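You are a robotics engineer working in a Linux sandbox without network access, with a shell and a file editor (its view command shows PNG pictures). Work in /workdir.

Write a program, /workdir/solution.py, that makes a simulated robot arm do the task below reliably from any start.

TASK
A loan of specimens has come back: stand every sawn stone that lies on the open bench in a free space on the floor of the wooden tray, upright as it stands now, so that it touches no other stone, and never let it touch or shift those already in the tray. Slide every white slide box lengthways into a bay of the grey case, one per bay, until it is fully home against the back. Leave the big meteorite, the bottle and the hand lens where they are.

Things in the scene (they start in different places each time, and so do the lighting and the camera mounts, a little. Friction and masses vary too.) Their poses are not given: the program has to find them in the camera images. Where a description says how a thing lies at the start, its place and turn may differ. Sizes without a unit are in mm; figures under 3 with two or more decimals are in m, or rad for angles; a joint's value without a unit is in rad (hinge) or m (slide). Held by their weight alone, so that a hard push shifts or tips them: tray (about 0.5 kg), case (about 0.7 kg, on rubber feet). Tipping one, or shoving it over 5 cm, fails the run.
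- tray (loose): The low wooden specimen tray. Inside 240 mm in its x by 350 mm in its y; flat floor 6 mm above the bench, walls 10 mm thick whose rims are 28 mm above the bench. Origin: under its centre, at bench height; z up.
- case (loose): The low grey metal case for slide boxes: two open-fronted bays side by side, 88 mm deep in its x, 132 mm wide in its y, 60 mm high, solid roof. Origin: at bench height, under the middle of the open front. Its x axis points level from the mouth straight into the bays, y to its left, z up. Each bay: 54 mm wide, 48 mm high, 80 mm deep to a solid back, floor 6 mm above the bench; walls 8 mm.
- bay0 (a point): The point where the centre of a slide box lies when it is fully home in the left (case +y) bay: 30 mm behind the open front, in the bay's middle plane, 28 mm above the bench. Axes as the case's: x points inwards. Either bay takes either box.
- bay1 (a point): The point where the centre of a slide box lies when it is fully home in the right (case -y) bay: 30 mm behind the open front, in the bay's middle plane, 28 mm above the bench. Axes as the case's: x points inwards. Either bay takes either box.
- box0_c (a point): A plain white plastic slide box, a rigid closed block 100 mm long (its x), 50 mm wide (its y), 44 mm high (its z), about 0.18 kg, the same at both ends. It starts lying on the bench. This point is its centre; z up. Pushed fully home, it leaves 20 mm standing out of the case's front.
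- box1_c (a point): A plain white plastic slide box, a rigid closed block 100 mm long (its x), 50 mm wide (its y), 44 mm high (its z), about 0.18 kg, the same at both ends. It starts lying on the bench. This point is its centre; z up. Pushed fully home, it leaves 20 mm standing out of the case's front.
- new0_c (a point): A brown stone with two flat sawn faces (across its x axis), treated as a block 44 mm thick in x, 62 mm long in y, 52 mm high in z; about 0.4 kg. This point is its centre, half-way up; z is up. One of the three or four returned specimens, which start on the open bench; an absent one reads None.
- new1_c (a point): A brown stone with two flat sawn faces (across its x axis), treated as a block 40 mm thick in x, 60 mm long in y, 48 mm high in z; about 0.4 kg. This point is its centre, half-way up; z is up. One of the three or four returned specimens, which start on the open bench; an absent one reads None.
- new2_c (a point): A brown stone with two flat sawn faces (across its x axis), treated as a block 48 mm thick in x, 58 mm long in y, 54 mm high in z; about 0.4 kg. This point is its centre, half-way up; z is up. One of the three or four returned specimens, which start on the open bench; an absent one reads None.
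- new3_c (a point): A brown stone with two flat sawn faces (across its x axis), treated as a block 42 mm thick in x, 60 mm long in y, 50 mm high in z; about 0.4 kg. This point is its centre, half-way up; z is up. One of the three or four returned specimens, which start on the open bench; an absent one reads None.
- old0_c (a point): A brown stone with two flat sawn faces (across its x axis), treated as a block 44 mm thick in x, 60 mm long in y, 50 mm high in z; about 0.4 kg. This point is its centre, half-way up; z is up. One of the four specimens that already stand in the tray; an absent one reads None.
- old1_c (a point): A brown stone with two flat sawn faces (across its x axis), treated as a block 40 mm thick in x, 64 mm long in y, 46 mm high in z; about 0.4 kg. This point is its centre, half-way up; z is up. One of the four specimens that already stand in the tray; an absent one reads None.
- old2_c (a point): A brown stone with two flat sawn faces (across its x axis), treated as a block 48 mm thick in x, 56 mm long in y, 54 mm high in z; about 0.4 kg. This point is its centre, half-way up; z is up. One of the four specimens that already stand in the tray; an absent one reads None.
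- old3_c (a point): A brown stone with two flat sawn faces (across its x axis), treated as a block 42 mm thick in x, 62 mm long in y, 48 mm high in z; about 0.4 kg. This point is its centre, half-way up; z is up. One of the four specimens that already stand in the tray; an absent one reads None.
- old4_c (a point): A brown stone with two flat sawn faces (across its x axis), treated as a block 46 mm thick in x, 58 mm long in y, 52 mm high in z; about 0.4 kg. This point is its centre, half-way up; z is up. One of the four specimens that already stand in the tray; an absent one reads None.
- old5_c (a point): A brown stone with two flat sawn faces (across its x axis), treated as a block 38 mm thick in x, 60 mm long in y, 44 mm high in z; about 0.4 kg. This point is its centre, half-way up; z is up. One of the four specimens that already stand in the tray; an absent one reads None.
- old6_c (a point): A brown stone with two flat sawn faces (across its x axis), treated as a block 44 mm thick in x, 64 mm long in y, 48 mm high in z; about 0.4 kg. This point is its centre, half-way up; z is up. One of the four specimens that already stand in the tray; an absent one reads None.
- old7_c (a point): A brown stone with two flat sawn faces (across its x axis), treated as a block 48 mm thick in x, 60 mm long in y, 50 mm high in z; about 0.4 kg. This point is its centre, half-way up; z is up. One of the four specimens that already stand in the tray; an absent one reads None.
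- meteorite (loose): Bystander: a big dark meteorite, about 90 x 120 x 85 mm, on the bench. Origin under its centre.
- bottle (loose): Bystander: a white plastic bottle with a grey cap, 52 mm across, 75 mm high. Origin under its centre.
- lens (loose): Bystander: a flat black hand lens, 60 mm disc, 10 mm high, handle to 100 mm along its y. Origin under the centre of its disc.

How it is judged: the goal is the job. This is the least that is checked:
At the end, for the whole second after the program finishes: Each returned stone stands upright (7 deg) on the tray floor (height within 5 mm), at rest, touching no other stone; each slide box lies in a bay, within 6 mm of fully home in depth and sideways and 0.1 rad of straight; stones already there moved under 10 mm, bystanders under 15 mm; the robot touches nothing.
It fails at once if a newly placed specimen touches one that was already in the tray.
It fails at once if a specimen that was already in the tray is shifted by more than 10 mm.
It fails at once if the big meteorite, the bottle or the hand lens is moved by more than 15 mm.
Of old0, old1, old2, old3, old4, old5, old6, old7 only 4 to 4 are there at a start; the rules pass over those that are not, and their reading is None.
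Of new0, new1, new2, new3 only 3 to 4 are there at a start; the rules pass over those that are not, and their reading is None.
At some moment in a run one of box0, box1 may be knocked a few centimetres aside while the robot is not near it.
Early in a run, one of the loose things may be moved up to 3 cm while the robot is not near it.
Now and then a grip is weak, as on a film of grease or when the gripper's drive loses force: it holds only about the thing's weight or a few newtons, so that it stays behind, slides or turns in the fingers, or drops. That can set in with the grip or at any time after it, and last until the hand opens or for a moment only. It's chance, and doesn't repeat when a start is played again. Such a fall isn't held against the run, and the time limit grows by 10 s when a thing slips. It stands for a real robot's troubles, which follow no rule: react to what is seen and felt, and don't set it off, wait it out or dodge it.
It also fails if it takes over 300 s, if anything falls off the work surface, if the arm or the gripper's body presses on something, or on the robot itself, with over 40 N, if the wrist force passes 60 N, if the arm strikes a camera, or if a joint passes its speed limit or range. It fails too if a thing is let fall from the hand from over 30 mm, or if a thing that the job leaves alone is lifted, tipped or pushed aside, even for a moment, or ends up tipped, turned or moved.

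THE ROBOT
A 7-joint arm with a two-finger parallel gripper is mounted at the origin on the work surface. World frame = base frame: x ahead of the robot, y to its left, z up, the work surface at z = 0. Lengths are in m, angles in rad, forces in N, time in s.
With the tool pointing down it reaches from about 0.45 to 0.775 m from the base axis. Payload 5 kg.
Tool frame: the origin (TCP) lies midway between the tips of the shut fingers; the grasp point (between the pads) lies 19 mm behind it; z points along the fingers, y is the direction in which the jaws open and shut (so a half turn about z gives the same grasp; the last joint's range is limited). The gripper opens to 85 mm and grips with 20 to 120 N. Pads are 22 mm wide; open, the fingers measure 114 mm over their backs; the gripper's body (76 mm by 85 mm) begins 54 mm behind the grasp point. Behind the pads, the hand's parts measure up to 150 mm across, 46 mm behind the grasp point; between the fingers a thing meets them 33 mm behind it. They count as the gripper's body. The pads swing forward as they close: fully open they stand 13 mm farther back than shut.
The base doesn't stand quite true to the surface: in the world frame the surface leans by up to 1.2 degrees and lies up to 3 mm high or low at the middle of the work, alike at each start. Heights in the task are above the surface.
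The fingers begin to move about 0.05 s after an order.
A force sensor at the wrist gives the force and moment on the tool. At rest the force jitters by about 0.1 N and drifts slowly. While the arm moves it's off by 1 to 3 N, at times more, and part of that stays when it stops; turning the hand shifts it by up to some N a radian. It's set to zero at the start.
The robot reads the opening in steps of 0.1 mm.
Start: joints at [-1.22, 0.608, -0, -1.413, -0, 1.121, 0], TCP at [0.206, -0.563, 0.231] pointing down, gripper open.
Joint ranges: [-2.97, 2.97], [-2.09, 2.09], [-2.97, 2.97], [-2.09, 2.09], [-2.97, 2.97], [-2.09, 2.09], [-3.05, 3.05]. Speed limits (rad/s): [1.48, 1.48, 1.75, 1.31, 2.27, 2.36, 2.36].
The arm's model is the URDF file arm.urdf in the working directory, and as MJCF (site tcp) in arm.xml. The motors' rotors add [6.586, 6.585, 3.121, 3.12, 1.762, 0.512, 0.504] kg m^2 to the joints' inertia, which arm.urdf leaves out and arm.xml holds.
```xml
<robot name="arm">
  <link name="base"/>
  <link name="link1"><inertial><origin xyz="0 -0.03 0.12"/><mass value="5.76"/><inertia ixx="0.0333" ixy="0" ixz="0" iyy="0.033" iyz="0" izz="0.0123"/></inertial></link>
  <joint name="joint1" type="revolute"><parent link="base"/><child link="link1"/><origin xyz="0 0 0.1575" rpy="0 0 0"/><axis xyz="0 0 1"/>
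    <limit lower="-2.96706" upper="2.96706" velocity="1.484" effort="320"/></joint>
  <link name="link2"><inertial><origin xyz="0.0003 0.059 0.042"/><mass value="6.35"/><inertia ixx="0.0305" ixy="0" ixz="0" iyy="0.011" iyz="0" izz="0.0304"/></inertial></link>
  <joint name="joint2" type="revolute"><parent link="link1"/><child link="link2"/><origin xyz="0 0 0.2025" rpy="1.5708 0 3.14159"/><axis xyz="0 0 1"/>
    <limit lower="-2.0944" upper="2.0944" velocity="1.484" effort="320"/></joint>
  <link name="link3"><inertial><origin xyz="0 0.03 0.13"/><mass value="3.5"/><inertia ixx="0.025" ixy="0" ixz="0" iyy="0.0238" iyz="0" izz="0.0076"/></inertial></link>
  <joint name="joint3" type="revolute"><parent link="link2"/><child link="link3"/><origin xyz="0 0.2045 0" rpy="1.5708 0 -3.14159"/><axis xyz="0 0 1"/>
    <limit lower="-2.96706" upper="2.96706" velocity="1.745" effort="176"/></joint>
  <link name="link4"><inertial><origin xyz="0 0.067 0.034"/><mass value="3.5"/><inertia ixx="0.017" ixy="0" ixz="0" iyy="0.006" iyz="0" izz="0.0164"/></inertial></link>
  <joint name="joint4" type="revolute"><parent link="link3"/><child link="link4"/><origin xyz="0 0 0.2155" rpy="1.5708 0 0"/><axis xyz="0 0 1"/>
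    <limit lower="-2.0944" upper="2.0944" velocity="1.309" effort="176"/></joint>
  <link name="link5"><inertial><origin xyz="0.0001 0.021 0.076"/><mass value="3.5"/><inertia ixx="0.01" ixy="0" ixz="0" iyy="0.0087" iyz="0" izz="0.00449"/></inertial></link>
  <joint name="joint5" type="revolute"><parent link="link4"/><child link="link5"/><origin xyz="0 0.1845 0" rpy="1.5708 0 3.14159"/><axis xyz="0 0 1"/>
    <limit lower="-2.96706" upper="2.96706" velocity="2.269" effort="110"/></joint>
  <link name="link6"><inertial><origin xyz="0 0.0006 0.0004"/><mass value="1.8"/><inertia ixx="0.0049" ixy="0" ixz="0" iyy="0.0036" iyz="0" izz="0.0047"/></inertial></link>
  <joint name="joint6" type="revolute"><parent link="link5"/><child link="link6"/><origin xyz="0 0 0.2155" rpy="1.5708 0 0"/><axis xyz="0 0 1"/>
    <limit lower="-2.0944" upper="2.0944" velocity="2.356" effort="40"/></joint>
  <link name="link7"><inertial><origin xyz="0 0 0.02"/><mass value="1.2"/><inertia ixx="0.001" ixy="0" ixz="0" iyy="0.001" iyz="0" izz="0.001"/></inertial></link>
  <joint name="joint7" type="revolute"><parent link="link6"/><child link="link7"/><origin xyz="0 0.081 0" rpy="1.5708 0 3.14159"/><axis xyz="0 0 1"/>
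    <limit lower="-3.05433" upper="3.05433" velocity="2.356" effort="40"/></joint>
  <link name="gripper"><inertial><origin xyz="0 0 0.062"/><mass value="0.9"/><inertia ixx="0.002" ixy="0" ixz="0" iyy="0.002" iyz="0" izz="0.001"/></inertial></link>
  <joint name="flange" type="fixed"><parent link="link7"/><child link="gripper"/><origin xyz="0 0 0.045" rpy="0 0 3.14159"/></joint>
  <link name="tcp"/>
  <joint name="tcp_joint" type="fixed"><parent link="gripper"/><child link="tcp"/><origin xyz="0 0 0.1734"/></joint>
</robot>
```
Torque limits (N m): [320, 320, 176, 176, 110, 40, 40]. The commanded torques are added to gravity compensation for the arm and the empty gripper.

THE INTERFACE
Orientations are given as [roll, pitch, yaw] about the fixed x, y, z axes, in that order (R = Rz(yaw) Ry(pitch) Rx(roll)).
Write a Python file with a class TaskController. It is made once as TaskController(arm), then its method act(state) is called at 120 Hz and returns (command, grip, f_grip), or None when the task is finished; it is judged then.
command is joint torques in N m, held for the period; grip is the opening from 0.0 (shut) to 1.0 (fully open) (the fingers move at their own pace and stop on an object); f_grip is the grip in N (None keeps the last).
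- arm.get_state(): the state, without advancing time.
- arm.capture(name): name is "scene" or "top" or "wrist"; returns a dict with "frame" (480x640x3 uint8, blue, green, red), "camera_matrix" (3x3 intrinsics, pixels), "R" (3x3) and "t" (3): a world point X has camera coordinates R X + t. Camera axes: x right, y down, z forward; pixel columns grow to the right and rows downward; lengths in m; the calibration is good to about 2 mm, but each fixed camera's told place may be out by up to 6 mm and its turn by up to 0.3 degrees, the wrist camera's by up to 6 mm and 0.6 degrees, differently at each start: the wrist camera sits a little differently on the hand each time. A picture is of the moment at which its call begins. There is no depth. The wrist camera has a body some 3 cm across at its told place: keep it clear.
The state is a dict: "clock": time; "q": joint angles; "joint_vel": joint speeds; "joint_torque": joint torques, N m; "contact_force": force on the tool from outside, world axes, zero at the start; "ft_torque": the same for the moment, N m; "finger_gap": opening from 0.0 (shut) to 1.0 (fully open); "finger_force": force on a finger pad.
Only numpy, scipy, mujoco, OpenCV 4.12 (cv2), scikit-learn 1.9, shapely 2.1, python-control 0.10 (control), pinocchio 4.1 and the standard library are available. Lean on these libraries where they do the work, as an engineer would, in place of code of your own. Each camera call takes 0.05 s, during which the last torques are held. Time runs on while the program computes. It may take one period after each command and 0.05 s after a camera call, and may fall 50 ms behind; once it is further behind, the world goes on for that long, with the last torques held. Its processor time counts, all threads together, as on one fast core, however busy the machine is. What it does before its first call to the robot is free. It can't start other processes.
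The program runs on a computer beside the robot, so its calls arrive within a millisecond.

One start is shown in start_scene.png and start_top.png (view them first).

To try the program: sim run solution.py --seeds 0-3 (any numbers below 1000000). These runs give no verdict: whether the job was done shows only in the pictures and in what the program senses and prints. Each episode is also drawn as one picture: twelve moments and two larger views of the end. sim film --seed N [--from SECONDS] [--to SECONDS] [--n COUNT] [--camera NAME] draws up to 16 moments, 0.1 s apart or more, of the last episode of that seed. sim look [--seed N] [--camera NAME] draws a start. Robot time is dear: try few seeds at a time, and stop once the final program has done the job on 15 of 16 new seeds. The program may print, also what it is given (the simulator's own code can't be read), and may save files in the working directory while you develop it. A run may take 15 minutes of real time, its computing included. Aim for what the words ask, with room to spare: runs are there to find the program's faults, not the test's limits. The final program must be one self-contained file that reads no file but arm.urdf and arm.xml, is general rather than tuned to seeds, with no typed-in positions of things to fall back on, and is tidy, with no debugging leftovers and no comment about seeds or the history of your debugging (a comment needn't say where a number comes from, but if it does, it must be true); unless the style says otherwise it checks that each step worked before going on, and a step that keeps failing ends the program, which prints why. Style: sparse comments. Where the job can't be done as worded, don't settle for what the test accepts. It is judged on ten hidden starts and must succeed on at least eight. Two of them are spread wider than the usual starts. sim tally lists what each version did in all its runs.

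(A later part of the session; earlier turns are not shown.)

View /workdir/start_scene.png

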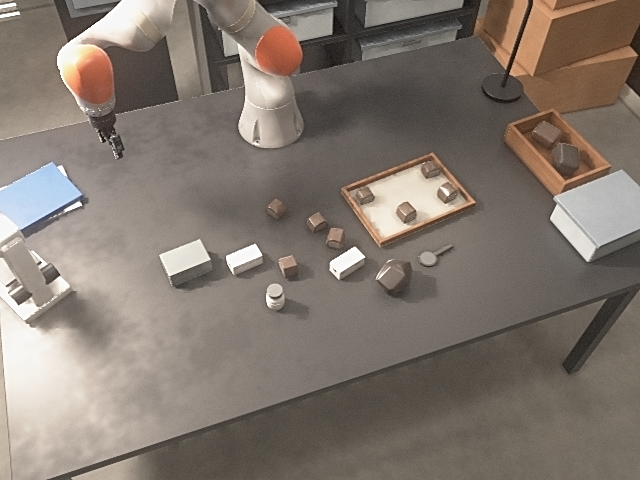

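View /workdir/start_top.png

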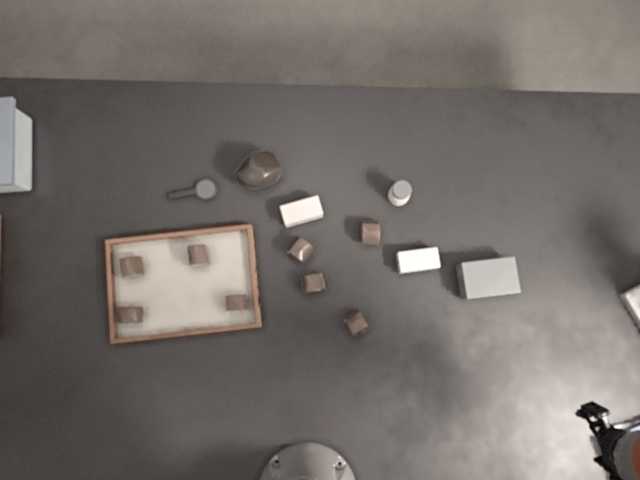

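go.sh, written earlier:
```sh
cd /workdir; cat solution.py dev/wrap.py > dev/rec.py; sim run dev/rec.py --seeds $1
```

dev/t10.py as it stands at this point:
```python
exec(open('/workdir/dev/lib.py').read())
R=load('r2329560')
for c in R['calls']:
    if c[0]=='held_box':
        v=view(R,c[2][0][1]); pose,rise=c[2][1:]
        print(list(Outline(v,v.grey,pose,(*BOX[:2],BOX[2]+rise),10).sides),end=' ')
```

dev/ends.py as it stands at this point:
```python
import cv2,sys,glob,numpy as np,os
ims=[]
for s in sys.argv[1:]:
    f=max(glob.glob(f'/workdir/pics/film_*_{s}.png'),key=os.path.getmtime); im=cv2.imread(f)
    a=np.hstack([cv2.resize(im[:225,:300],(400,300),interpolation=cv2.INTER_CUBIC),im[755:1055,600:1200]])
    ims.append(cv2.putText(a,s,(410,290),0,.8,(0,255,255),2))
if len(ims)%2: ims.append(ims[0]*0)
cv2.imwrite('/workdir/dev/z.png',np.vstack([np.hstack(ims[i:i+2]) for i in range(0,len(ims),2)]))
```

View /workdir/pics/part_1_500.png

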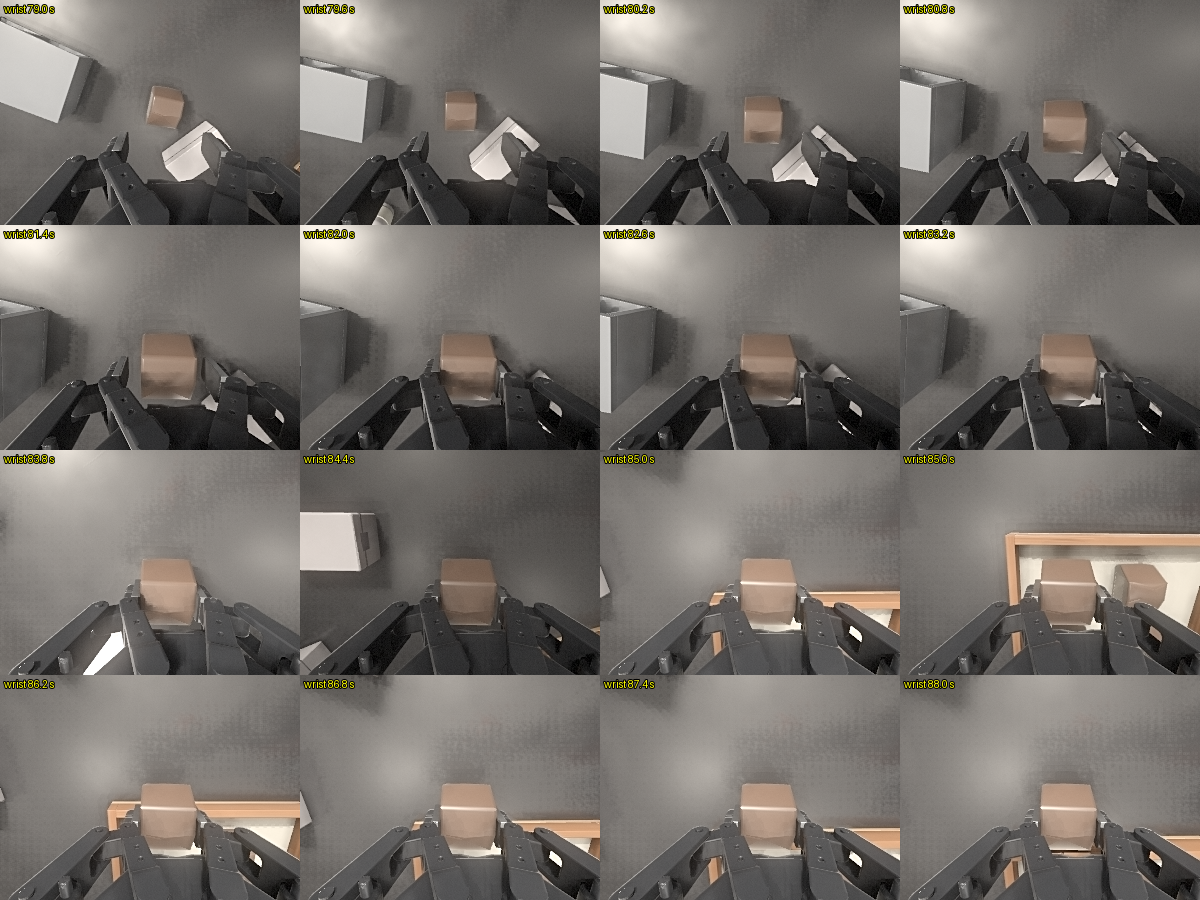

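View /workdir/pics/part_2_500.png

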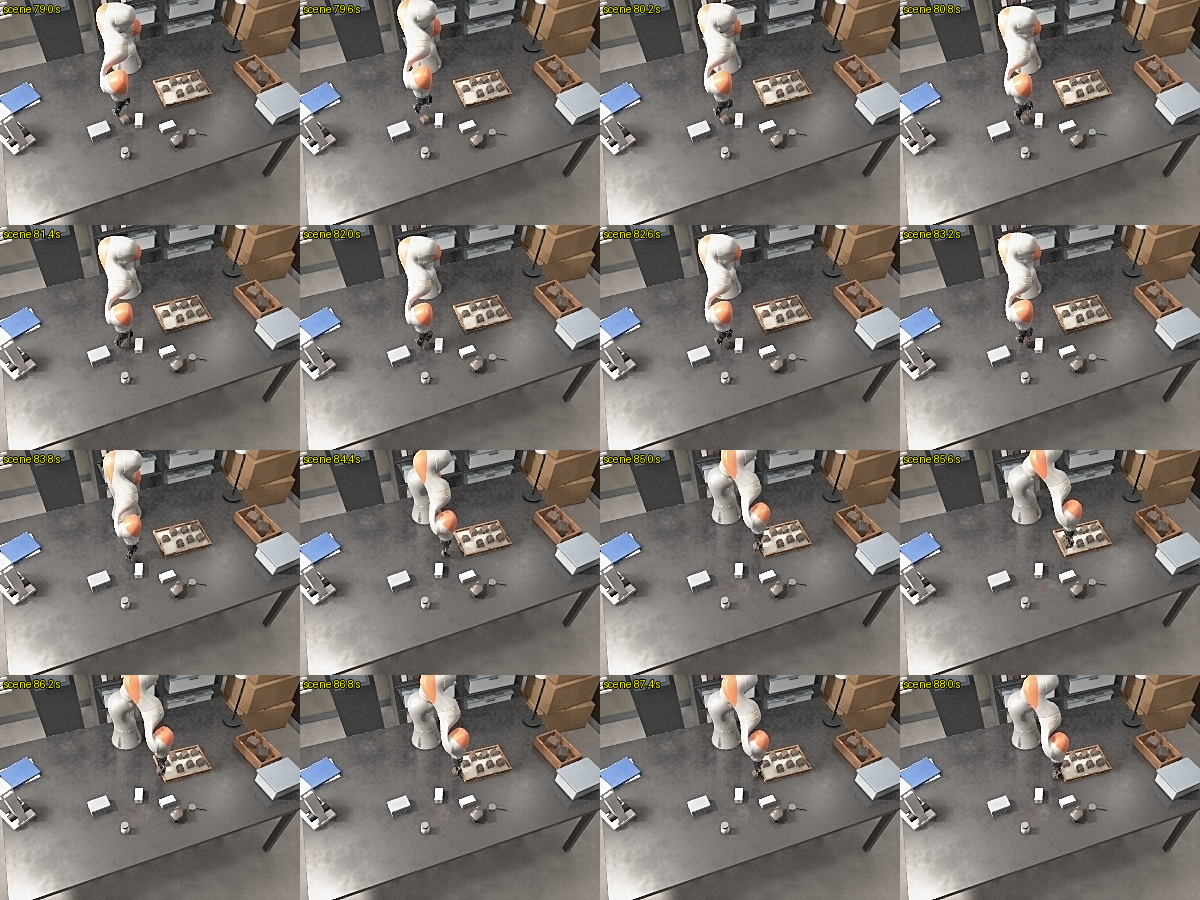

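```bash
cd /workdir && sim film --seed 500 --from 85.0 --to 86.1 --n 12 --camera wrist; bash dev/go.sh 500 | grep -v "box_at_bay\|patch_con"
```

View /workdir/pics/part_3_500.png

```text
picture: /workdir/pics/part_3_500.png
seed 500: ran (192.21 s, 2.24 s of it while the program computed)
  peaks (forces smoothed over 0.04 s; joint_speed as a share of its limit): {'wrist_N': 12.93, 'joint_speed': 0.78}
  printed:
      12.7 fit_rig (array([ 0.0037,  0.0018,  0.0079,  0.0024, -0.0035,  0.0003, -0.021 , -0.0001, -0.0003]), np.float64(0.09))
      24.9 free_places [0.0216 0.0225 0.0225 0.0233]
      25.1 plan_carry (88, np.float64(0.043))
      44.3 free_places [0.0225 0.0225 0.0233]
      44.5 plan_carry (76, np.float64(0.043))
      60.9 free_places [0.0225 0.0225]
      61.1 plan_carry (77, np.float64(0.043))
      78.0 free_places [0.0157]
      78.2 plan_carry (79, np.float64(0.043))
    82 s: the grip is weak; setting the load down to grip it again
      88.5 free_places [0.0157]
      88.7 plan_carry (79, np.float64(0.043))
      110.4 plan_carry (61, np.float64(0.016))
      125.2 nose_sag 0.007
    125 s: the box sagged in the fingers
      132.6 nose_sag 0.0
      161.0 plan_carry (107, np.float64(0.016))
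      176.8 nose_sag 0.0
    Done after 191 s: 8 stones in the tray, at least 16 mm apart, the old ones within 3.5 mm of their places; the boxes 80.1 and 80.3 mm into bays 80 mm deep.
    dev/r2493128
seed 500 drawn, picture: /workdir/pics/film_44_500.png
1 run
```

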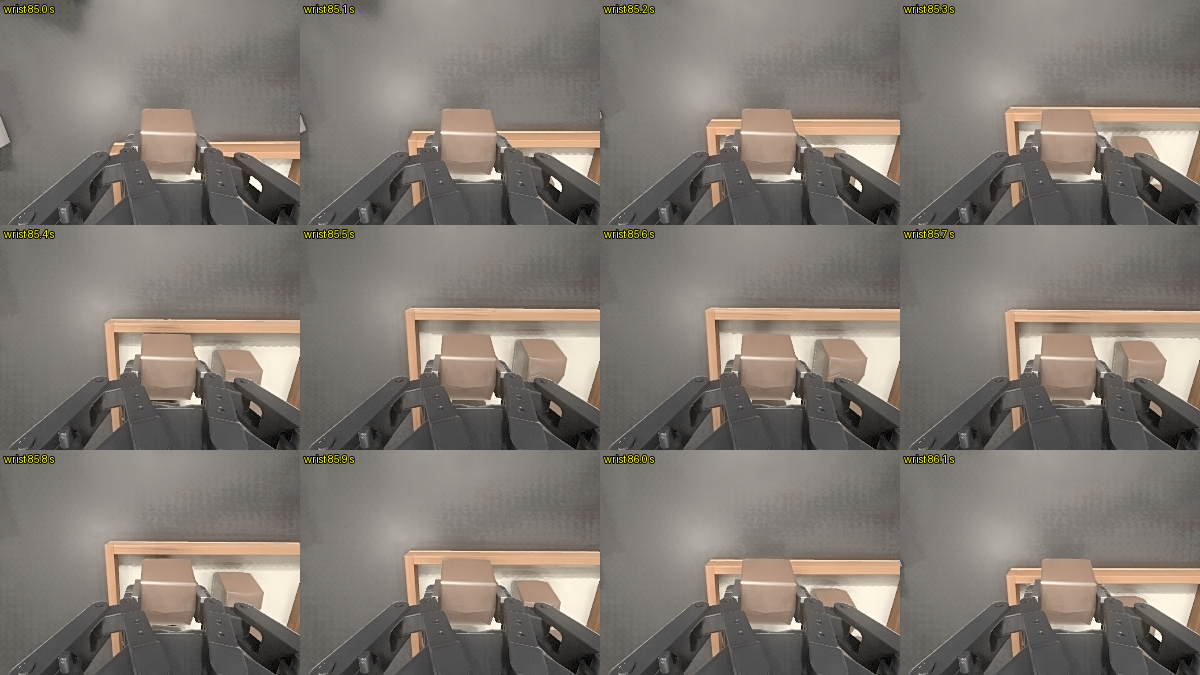

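```bash
cd /workdir && cat > dev/t17.py <<'EOF'
exec(open('/workdir/dev/lib.py').read())
import matplotlib; matplotlib.use('Agg'); import matplotlib.pyplot as P
R=pickle.load(open('dev/r2493128.pkl','rb')); L=R['log']
c=[c for c in R['calls'] if c[0]=='plan_carry'][4]
g,goal,fl,tray,obs=c[2]; poses,h,rests=c[3]
f,a=P.subplots(2,2,figsize=(18,12)); a=a.ravel()
for o in obs: a[0].plot(*o['shape'].exterior.xy,'k')
for p in poses[::6].tolist()+[poses[-1]]: a[0].plot(*rectangle(np.array(p),g['size']).exterior.xy,'r',lw=.5)
a[0].axis('equal'); a[0].set_xlim(.25,.7); a[0].set_ylim(-.1,.3)
st=shapely.union_all([o['shape'] for o in obs if o['name']=='stone'])
print('min gap',min(rectangle(p,g['size']).distance(st) for p in poses))
def sig(L):
    F=L[:,-3:-1]; return np.array([np.linalg.norm(F[i-4:i].mean(0)-F[i-24:i-14].mean(0)) if i>24 else 0 for i in range(len(F))])
m=(L[:,0]>c[1]+3.5)&(L[:,0]<c[1]+9.5); S=sig(L)
a[1].plot(L[m,0],L[m,-3:],L[m,0],S[m],'k'); a[1].grid()
a[3].plot(L[m,0],np.gradient(L[m,1:4],axis=0)/np.gradient(L[m,0])[:,None]); a[3].grid()
import os
pk=[]
for fn in glob.glob('dev/r2[12345]*.pkl'):
    Q=pickle.load(open(fn,'rb')); M=Q['log']
    if M.shape[1]!=L.shape[1]: continue
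    S=sig(M); v=np.linalg.norm(np.gradient(M[:,1:3],axis=0),axis=1)*120
    held=(M[:,8]>45)&(M[:,7]>.03)&(v>0.035); lab,n=ndimage.label(held)
    pk+=[S[lab==k].max() for k in range(1,n+1) if (lab==k).sum()>60]
a[2].hist(pk,30); print(np.sort(pk)[-12:],len(pk))
P.savefig('dev/m.png',dpi=75)
EOF
python dev/t17.py
```

View /workdir/dev/m.png

```text
min gap 0.03100163162112173
[2.4059 2.4846 2.8241 2.9027 3.1141 3.2248 3.3176 3.3968 3.678  3.7072 3.8236 5.661 ] 94
Ignoring fixed x limits to fulfill fixed data aspect with adjustable data limits.
```

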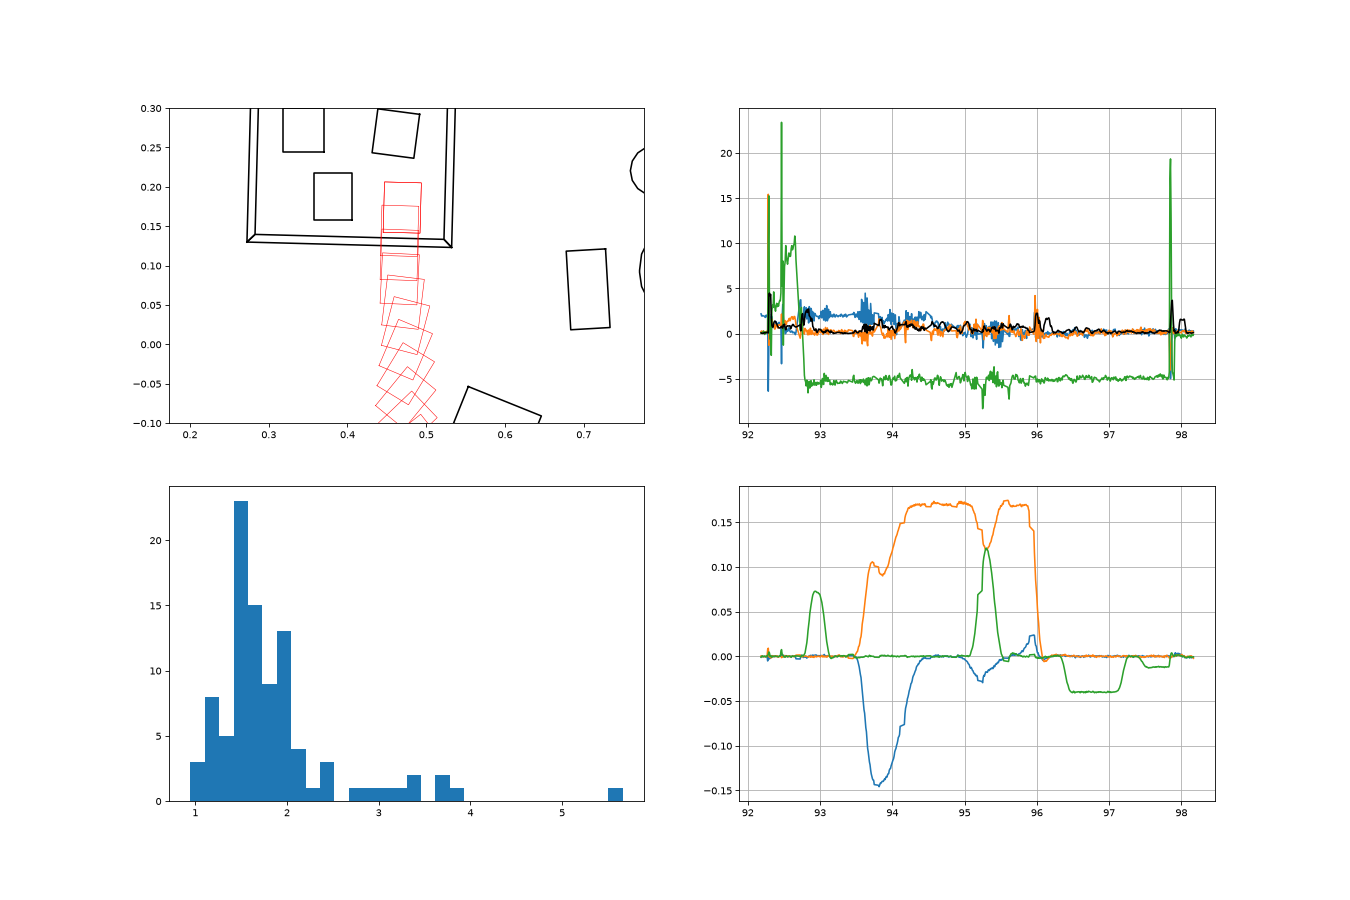

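```bash
cd /workdir && sim run solution.py --seeds 504-507 | grep -v drawn; python dev/ends.py 504 505 506 507
```

View /workdir/dev/z.png

```text
seed 504: ran (174.35 s, 1.93 s of it while the program computed)
  peaks (forces smoothed over 0.04 s; joint_speed as a share of its limit): {'wrist_N': 16.58, 'joint_speed': 0.79}
  printed:
    68 s: the load slipped in the fingers
    80 s: the grip is weak; setting the load down to grip it again
    138 s: the grip is weak; setting the load down to grip it again
    Done after 173 s: 7 stones in the tray, at least 27 mm apart, the old ones within 2.5 mm of their places; the boxes 80.1 and 80.0 mm into bays 80 mm deep.
seed 505: ran (144.58 s, 1.47 s of it while the program computed)
  peaks (forces smoothed over 0.04 s; joint_speed as a share of its limit): {'wrist_N': 14.57, 'joint_speed': 0.78}
  printed:
    122 s: the box sagged in the fingers
    Done after 143 s: 7 stones in the tray, at least 13 mm apart, the old ones within 0.1 mm of their places; the boxes 79.9 and 79.9 mm into bays 80 mm deep.
seed 506: ran (140.14 s, 1.45 s of it while the program computed)
  peaks (forces smoothed over 0.04 s; joint_speed as a share of its limit): {'wrist_N': 16.41, 'joint_speed': 0.79}
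  printed:
    Done after 139 s: 7 stones in the tray, at least 25 mm apart, the old ones within 3.5 mm of their places; the boxes 79.9 and 80.1 mm into bays 80 mm deep.
seed 507: ran (156.91 s, 1.8 s of it while the program computed)
  peaks (forces smoothed over 0.04 s; joint_speed as a share of its limit): {'wrist_N': 14.2, 'joint_speed': 0.78}
  printed:
    Done after 155 s: 8 stones in the tray, at least 18 mm apart, the old ones within 2.5 mm of their places; the boxes 80.1 and 80.0 mm into bays 80 mm deep.
4 run
```

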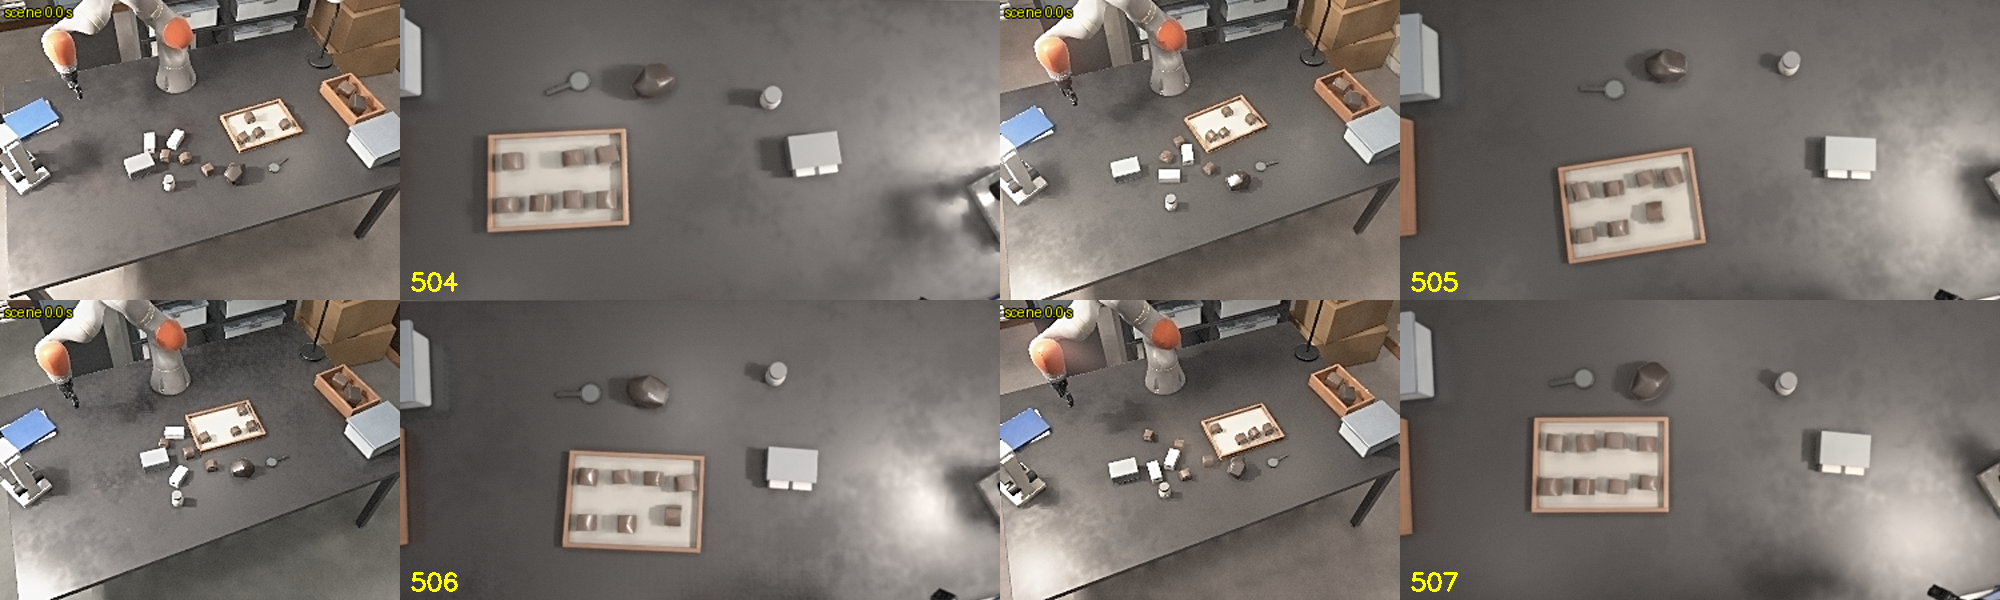

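```bash
cd /workdir && sim film --seed 504 --from 65.5 --to 71.5 --n 16 --camera wrist; sim run solution.py --seeds 508-511 | grep -v drawn; python dev/ends.py 508 509 510 511
```

View /workdir/pics/part_4_504.png

View /workdir/dev/z.png

```text
picture: /workdir/pics/part_4_504.png
seed 508: ran (136.99 s, 1.43 s of it while the program computed)
  peaks (forces smoothed over 0.04 s; joint_speed as a share of its limit): {'wrist_N': 15.26, 'joint_speed': 0.78}
  printed:
    Done after 136 s: 7 stones in the tray, at least 23 mm apart, the old ones within 3.5 mm of their places; the boxes 80.0 and 80.0 mm into bays 80 mm deep.
seed 509: ran (152.92 s, 1.73 s of it while the program computed)
  peaks (forces smoothed over 0.04 s; joint_speed as a share of its limit): {'wrist_N': 16.34, 'joint_speed': 0.78}
  printed:
    47 s: the load slipped in the fingers
    Done after 152 s: 7 stones in the tray, at least 19 mm apart, the old ones within 3.6 mm of their places; the boxes 80.7 and 80.8 mm into bays 80 mm deep.
seed 510: ran (157.84 s, 1.78 s of it while the program computed)
  peaks (forces smoothed over 0.04 s; joint_speed as a share of its limit): {'wrist_N': 17.04, 'joint_speed': 0.78}
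  printed:
    Done after 156 s: 8 stones in the tray, at least 19 mm apart, the old ones within 2.5 mm of their places; the boxes 80.2 and 80.3 mm into bays 80 mm deep.
seed 511: ran (160.96 s, 1.84 s of it while the program computed)
  peaks (forces smoothed over 0.04 s; joint_speed as a share of its limit): {'wrist_N': 16.23, 'joint_speed': 0.78}
  printed:
    Done after 160 s: 8 stones in the tray, at least 20 mm apart, the old ones within 2.6 mm of their places; the boxes 80.3 and 80.3 mm into bays 80 mm deep.
4 run
```

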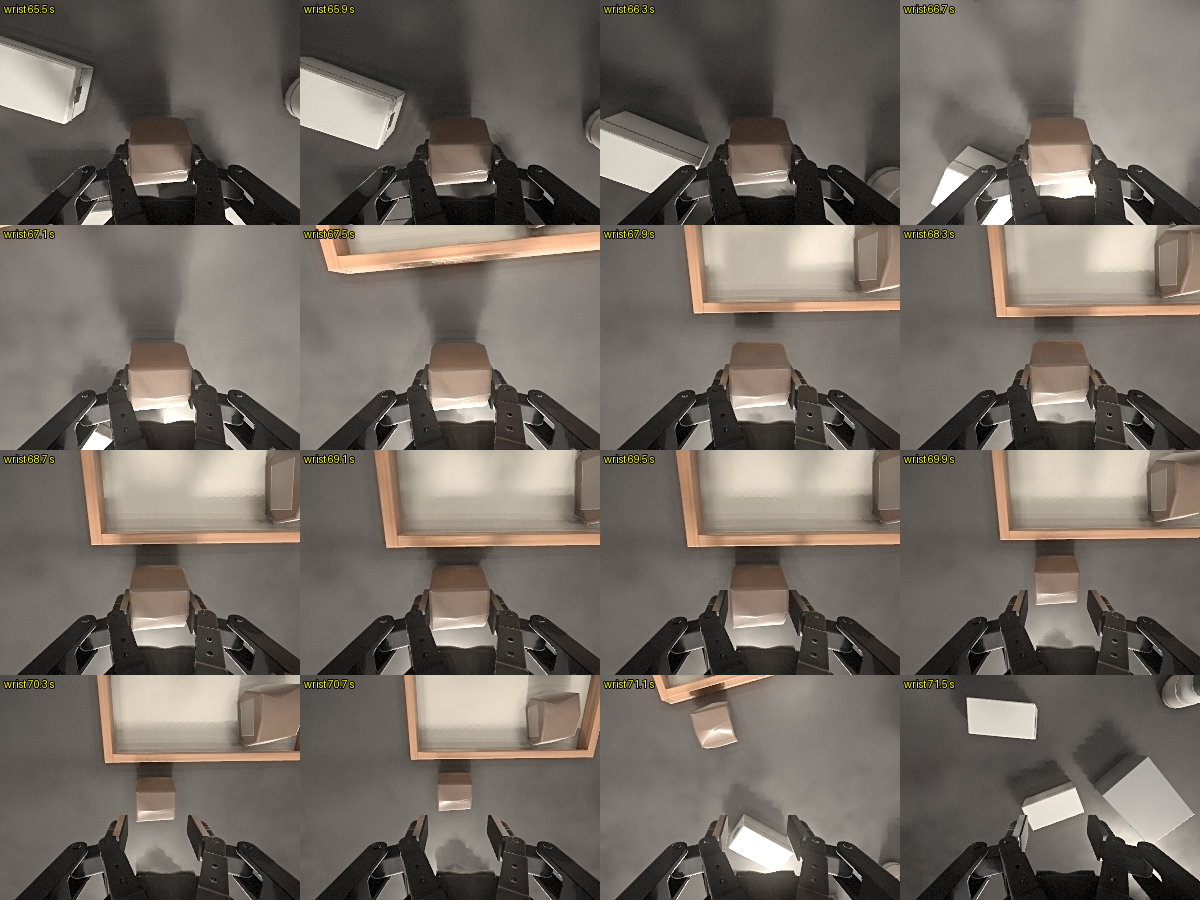

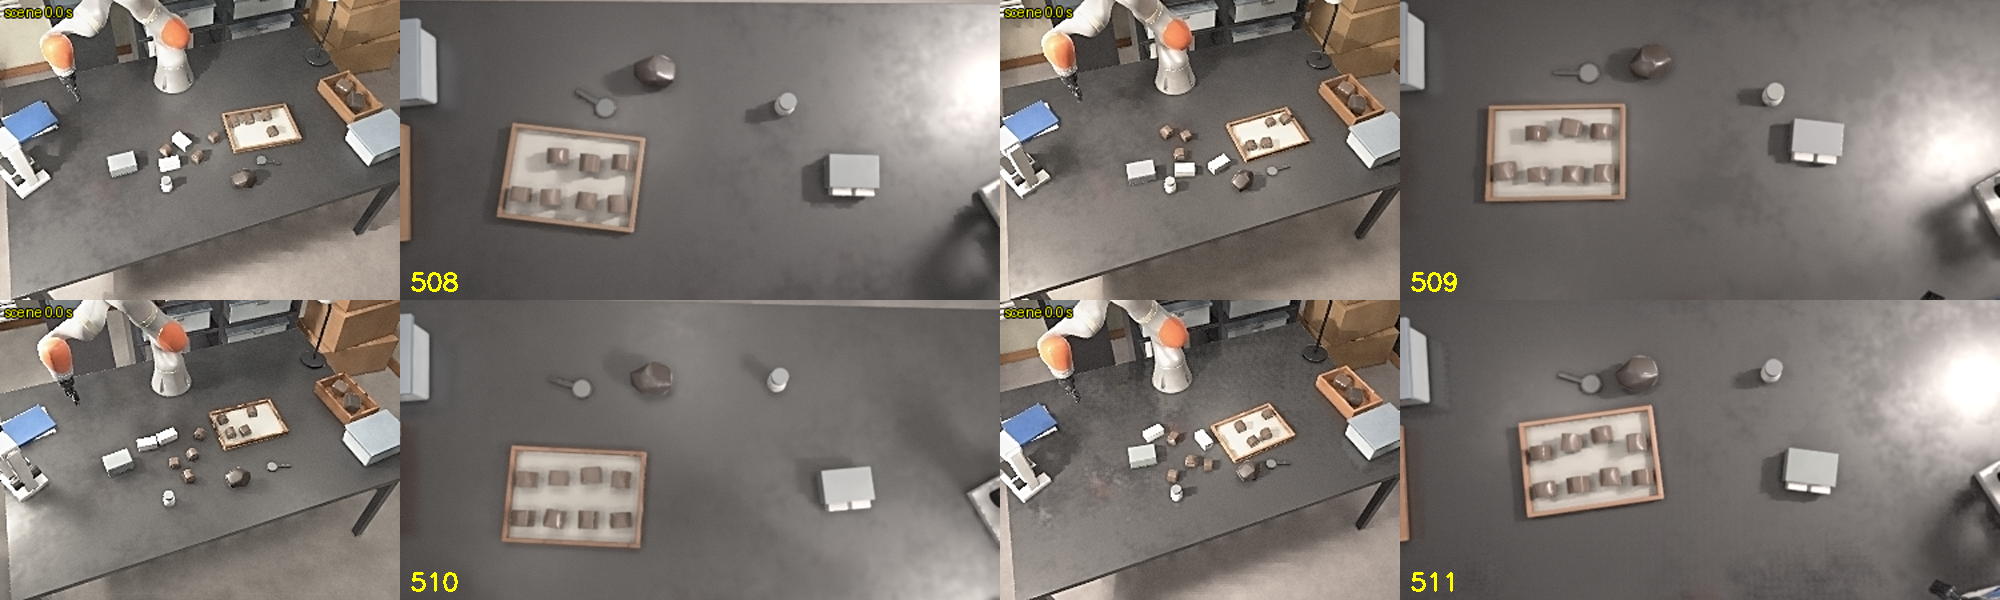

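```bash
cd /workdir && sim film --seed 509 --from 44.5 --to 50.5 --n 16 --camera wrist; sim run solution.py --seeds 512-515 | grep -v drawn; python dev/ends.py 512 513 514 515; md5sum solution.py
```

View /workdir/pics/part_5_509.png

View /workdir/dev/z.png

```text
picture: /workdir/pics/part_5_509.png
seed 512: ran (152.67 s, 1.71 s of it while the program computed)
  peaks (forces smoothed over 0.04 s; joint_speed as a share of its limit): {'wrist_N': 14.96, 'joint_speed': 0.78}
  printed:
    84 s: the load slipped in the fingers
    Done after 151 s: 7 stones in the tray, at least 25 mm apart, the old ones within 0.1 mm of their places; the boxes 79.9 and 80.1 mm into bays 80 mm deep.
seed 513: ran (181.92 s, 1.98 s of it while the program computed)
  peaks (forces smoothed over 0.04 s; joint_speed as a share of its limit): {'wrist_N': 18.89, 'joint_speed': 0.79}
  printed:
    13 s: the wrist views disagree by 5.8 pixels
    127 s: the box sagged in the fingers
    Done after 180 s: 8 stones in the tray, at least 20 mm apart, the old ones within 2.5 mm of their places; the boxes 80.1 and 80.2 mm into bays 80 mm deep.
seed 514: ran (186.51 s, 2.35 s of it while the program computed)
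  peaks (forces smoothed over 0.04 s; joint_speed as a share of its limit): {'wrist_N': 13.37, 'joint_speed': 0.78}
  printed:
    47 s: the grip is weak; setting the load down to grip it again
    57 s: the grip is weak; setting the load down to grip it again
    Done after 185 s: 8 stones in the tray, at least 19 mm apart, the old ones within 2.5 mm of their places; the boxes 80.2 and 80.2 mm into bays 80 mm deep.
seed 515: ran (168.12 s, 1.89 s of it while the program computed)
  peaks (forces smoothed over 0.04 s; joint_speed as a share of its limit): {'wrist_N': 14.98, 'joint_speed': 0.79}
  printed:
    Done after 167 s: 8 stones in the tray, at least 24 mm apart, the old ones within 0.1 mm of their places; the boxes 80.0 and 80.0 mm into bays 80 mm deep.
4 run
5501759a3c452186f0f97d1267df403a  solution.py
```

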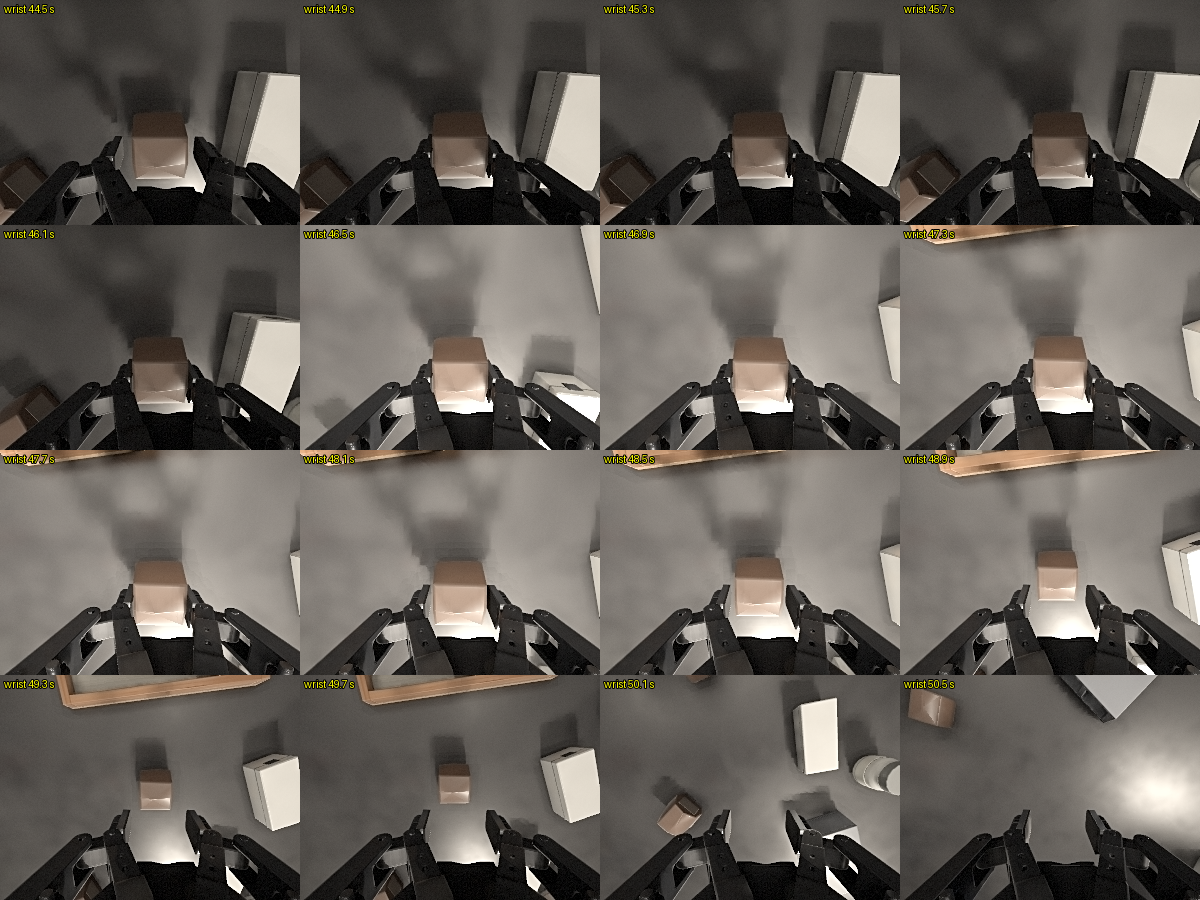

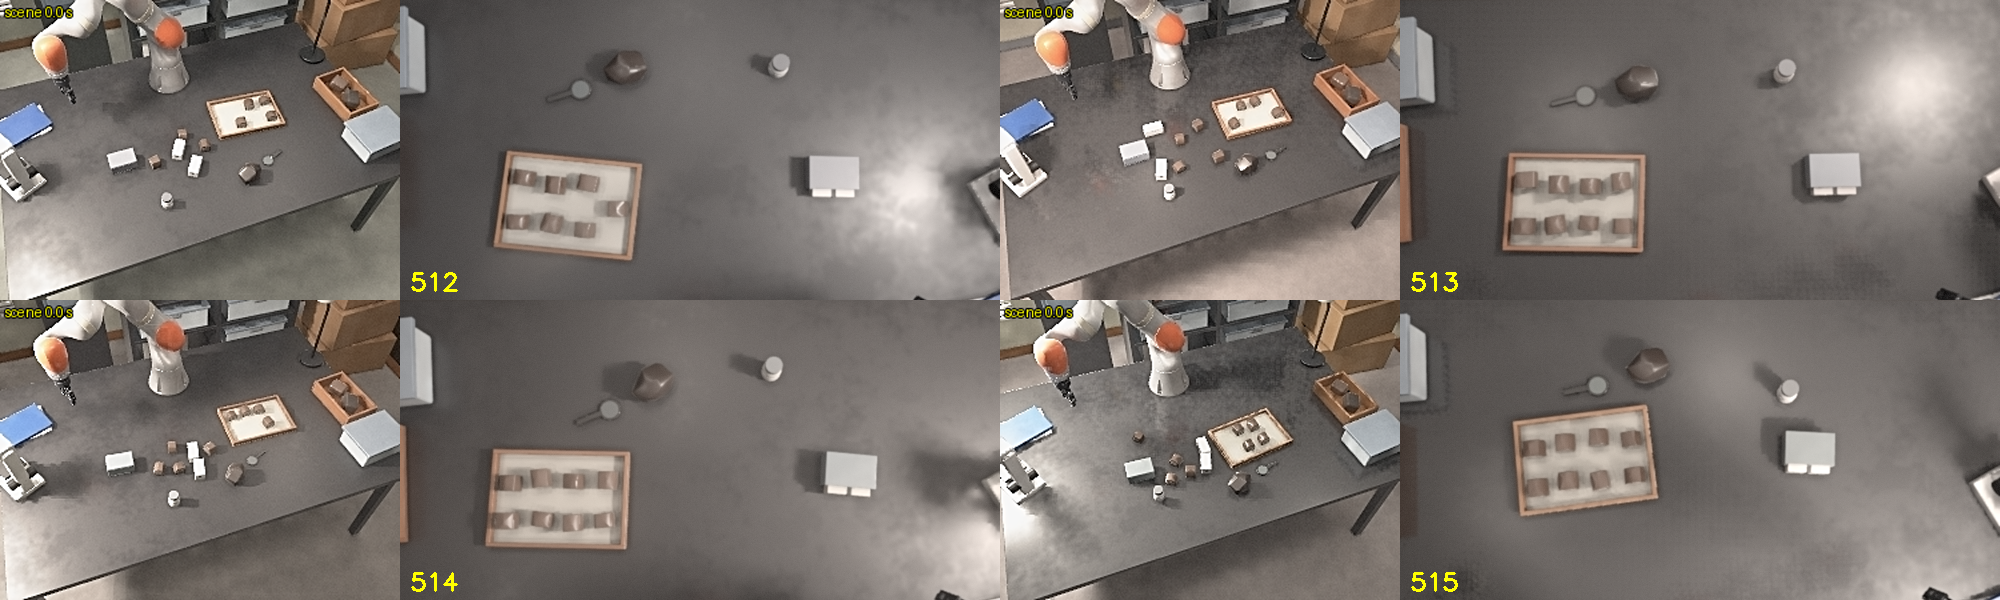

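```bash
cd /workdir && for s in $(seq 500 515); do f=$(sim look --seed $s --camera top | awk '{print $2}'); cp $f dev/st_$s.png; done; cat > dev/t18.py <<'EOF'
import cv2,glob,os,numpy as np
ims=[]
for s in range(500,516):
    f=min(glob.glob(f'pics/film_*_{s}.png'),key=os.path.getmtime); e=cv2.imread(f)[675:1125,600:1200]
    a=cv2.resize(cv2.imread(f'dev/st_{s}.png'),(600,450),interpolation=cv2.INTER_AREA)
    ga,ge=(cv2.cvtColor(x,cv2.COLOR_BGR2GRAY) for x in (a,e))
    ims.append(cv2.putText(np.dstack([ge,ge,ga])[115:355,70:510].copy(),str(s),(5,20),0,.6,(0,255,255),2))
cv2.imwrite('dev/z.png',np.vstack([np.hstack(ims[i:i+4]) for i in range(0,16,4)]))
EOF
python dev/t18.py; sim film --seed 512 --from 81 --to 87 --n 12 --camera wrist; sim tally | tail -30; grep -n -i "seed\|debug\|DBG\|open(" solution.py; grep -n "print(" solution.py
```

View /workdir/dev/z.png

View /workdir/pics/part_6_512.png

```text
picture: /workdir/pics/part_6_512.png
versions 1-3: 4 runs
version 4, dev/rec.py: 3 runs, on seeds 1-3; peak wrist force 21 N, highest fall 0 mm, largest shift of a thing to be left alone 134 mm
version 5, dev/rec.py: 4 runs, on seeds 2,4-5,7; peak wrist force 19 N, highest fall 0 mm, largest shift of a thing to be left alone 0 mm
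version 6, dev/rec.py: 4 runs, on seeds 72,86,107,123; peak wrist force 22 N, highest fall 0 mm, largest shift of a thing to be left alone 0 mm
version 7, dev/inj.py: 1 runs, on seeds 11; peak wrist force 31 N, highest fall 0 mm, largest shift of a thing to be left alone 0 mm
version 8, dev/rec.py: 1 runs, on seeds 107; peak wrist force 14 N, highest fall 0 mm, largest shift of a thing to be left alone 0 mm
version 9, dev/inj.py: 2 runs, on seeds 11,13; peak wrist force 19 N, highest fall 0 mm, largest shift of a thing to be left alone 0 mm
version 10, solution.py: 4 runs, on seeds 200-203; peak wrist force 18 N, highest fall 0 mm, largest shift of a thing to be left alone 0 mm
version 11, dev/rec.py: 1 runs, on seeds 203; peak wrist force 14 N, highest fall 0 mm, largest shift of a thing to be left alone 0 mm
version 12, solution.py: 9 runs, on seeds 203-211; peak wrist force 18 N, highest fall 0 mm, largest shift of a thing to be left alone 0 mm
version 13, dev/rec.py: 3 runs, on seeds 208-209,211; peak wrist force 28 N, highest fall 0 mm, largest shift of a thing to be left alone 0 mm
version 14, solution.py as it stands: 19 runs, on seeds 208-209,211,500-515; peak wrist force 29 N, highest fall 0 mm, largest shift of a thing to be left alone 0 mm
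version 15, dev/rec.py: 1 runs, on seeds 500; peak wrist force 13 N, highest fall 0 mm, largest shift of a thing to be left alone 0 mm
966:                    print(f"{arm.clock:.0f} s: {reason}")
971:                    print(f"Giving up in {step.__name__}: {why}.")
979:        print(f"Done after {self.arm.clock:.0f} s: {len(self.stones)} stones in the tray, "
1107:    def measure_footprint(self, centre, spot=None):
1158:                yield from self.measure_footprint(centre, spot)
1352:        yield from self.measure_footprint(place)
```

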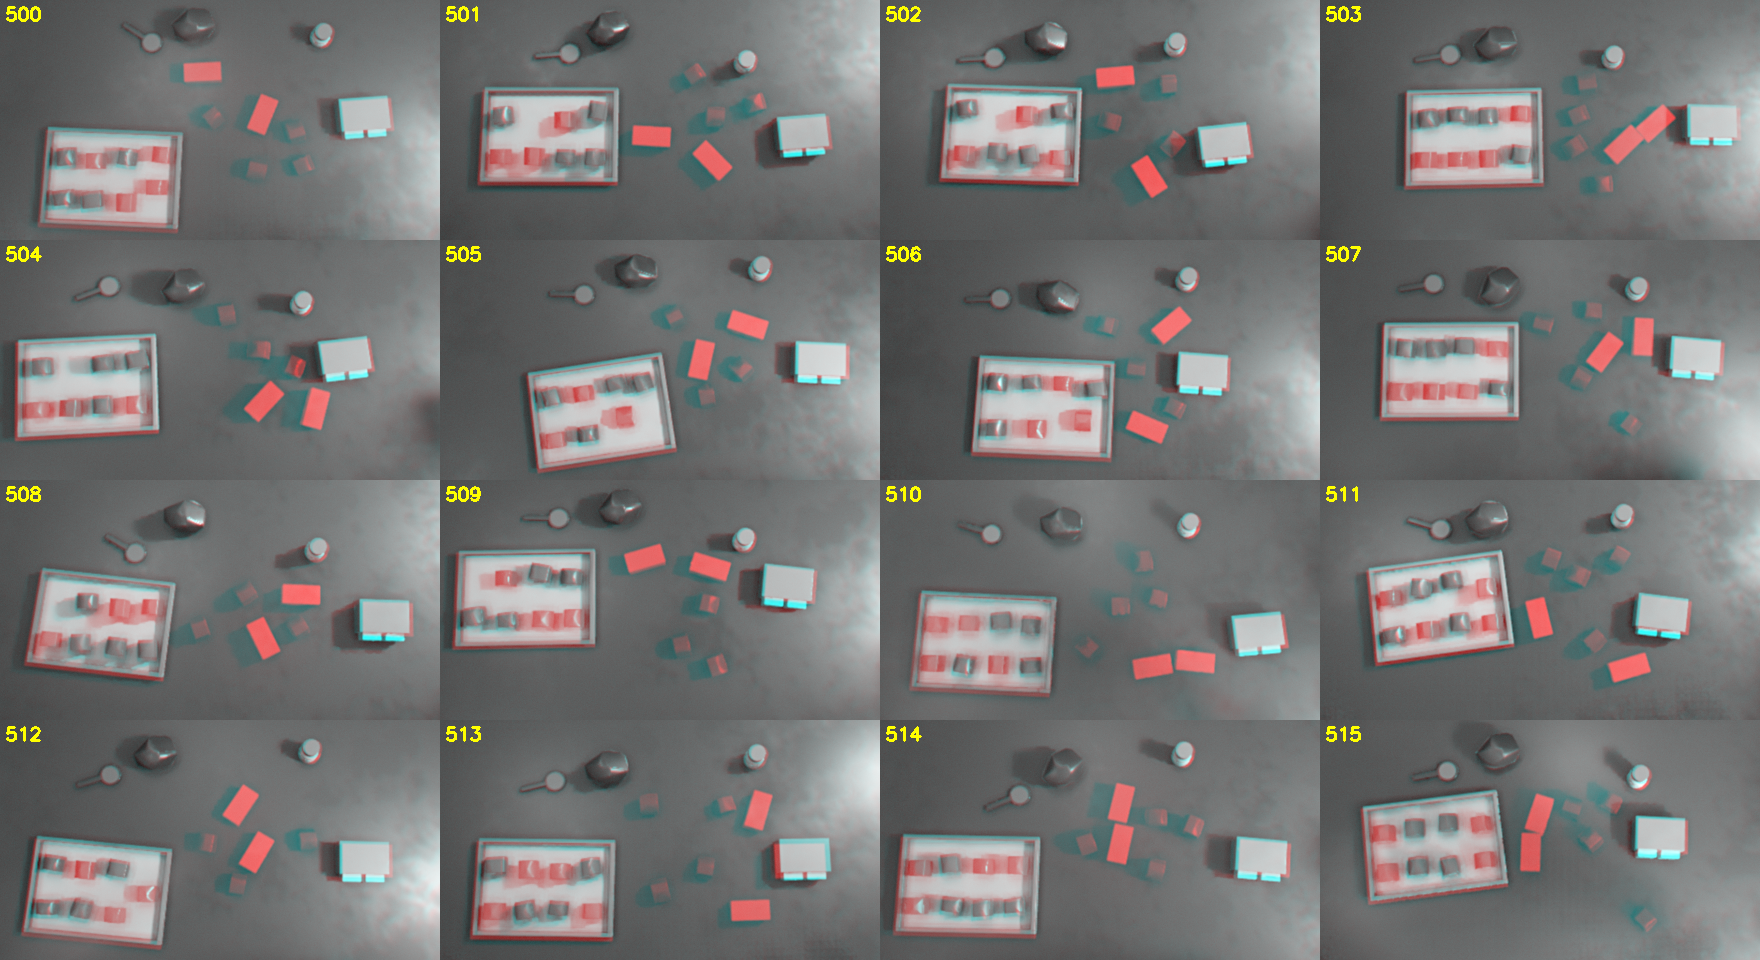

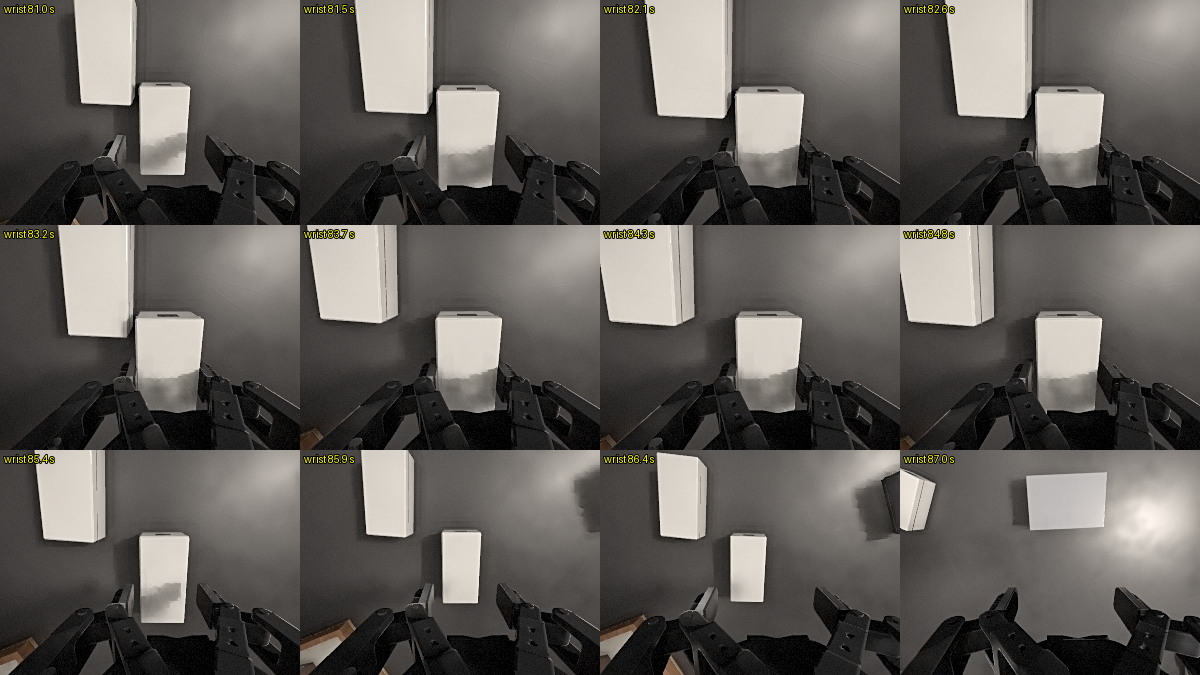

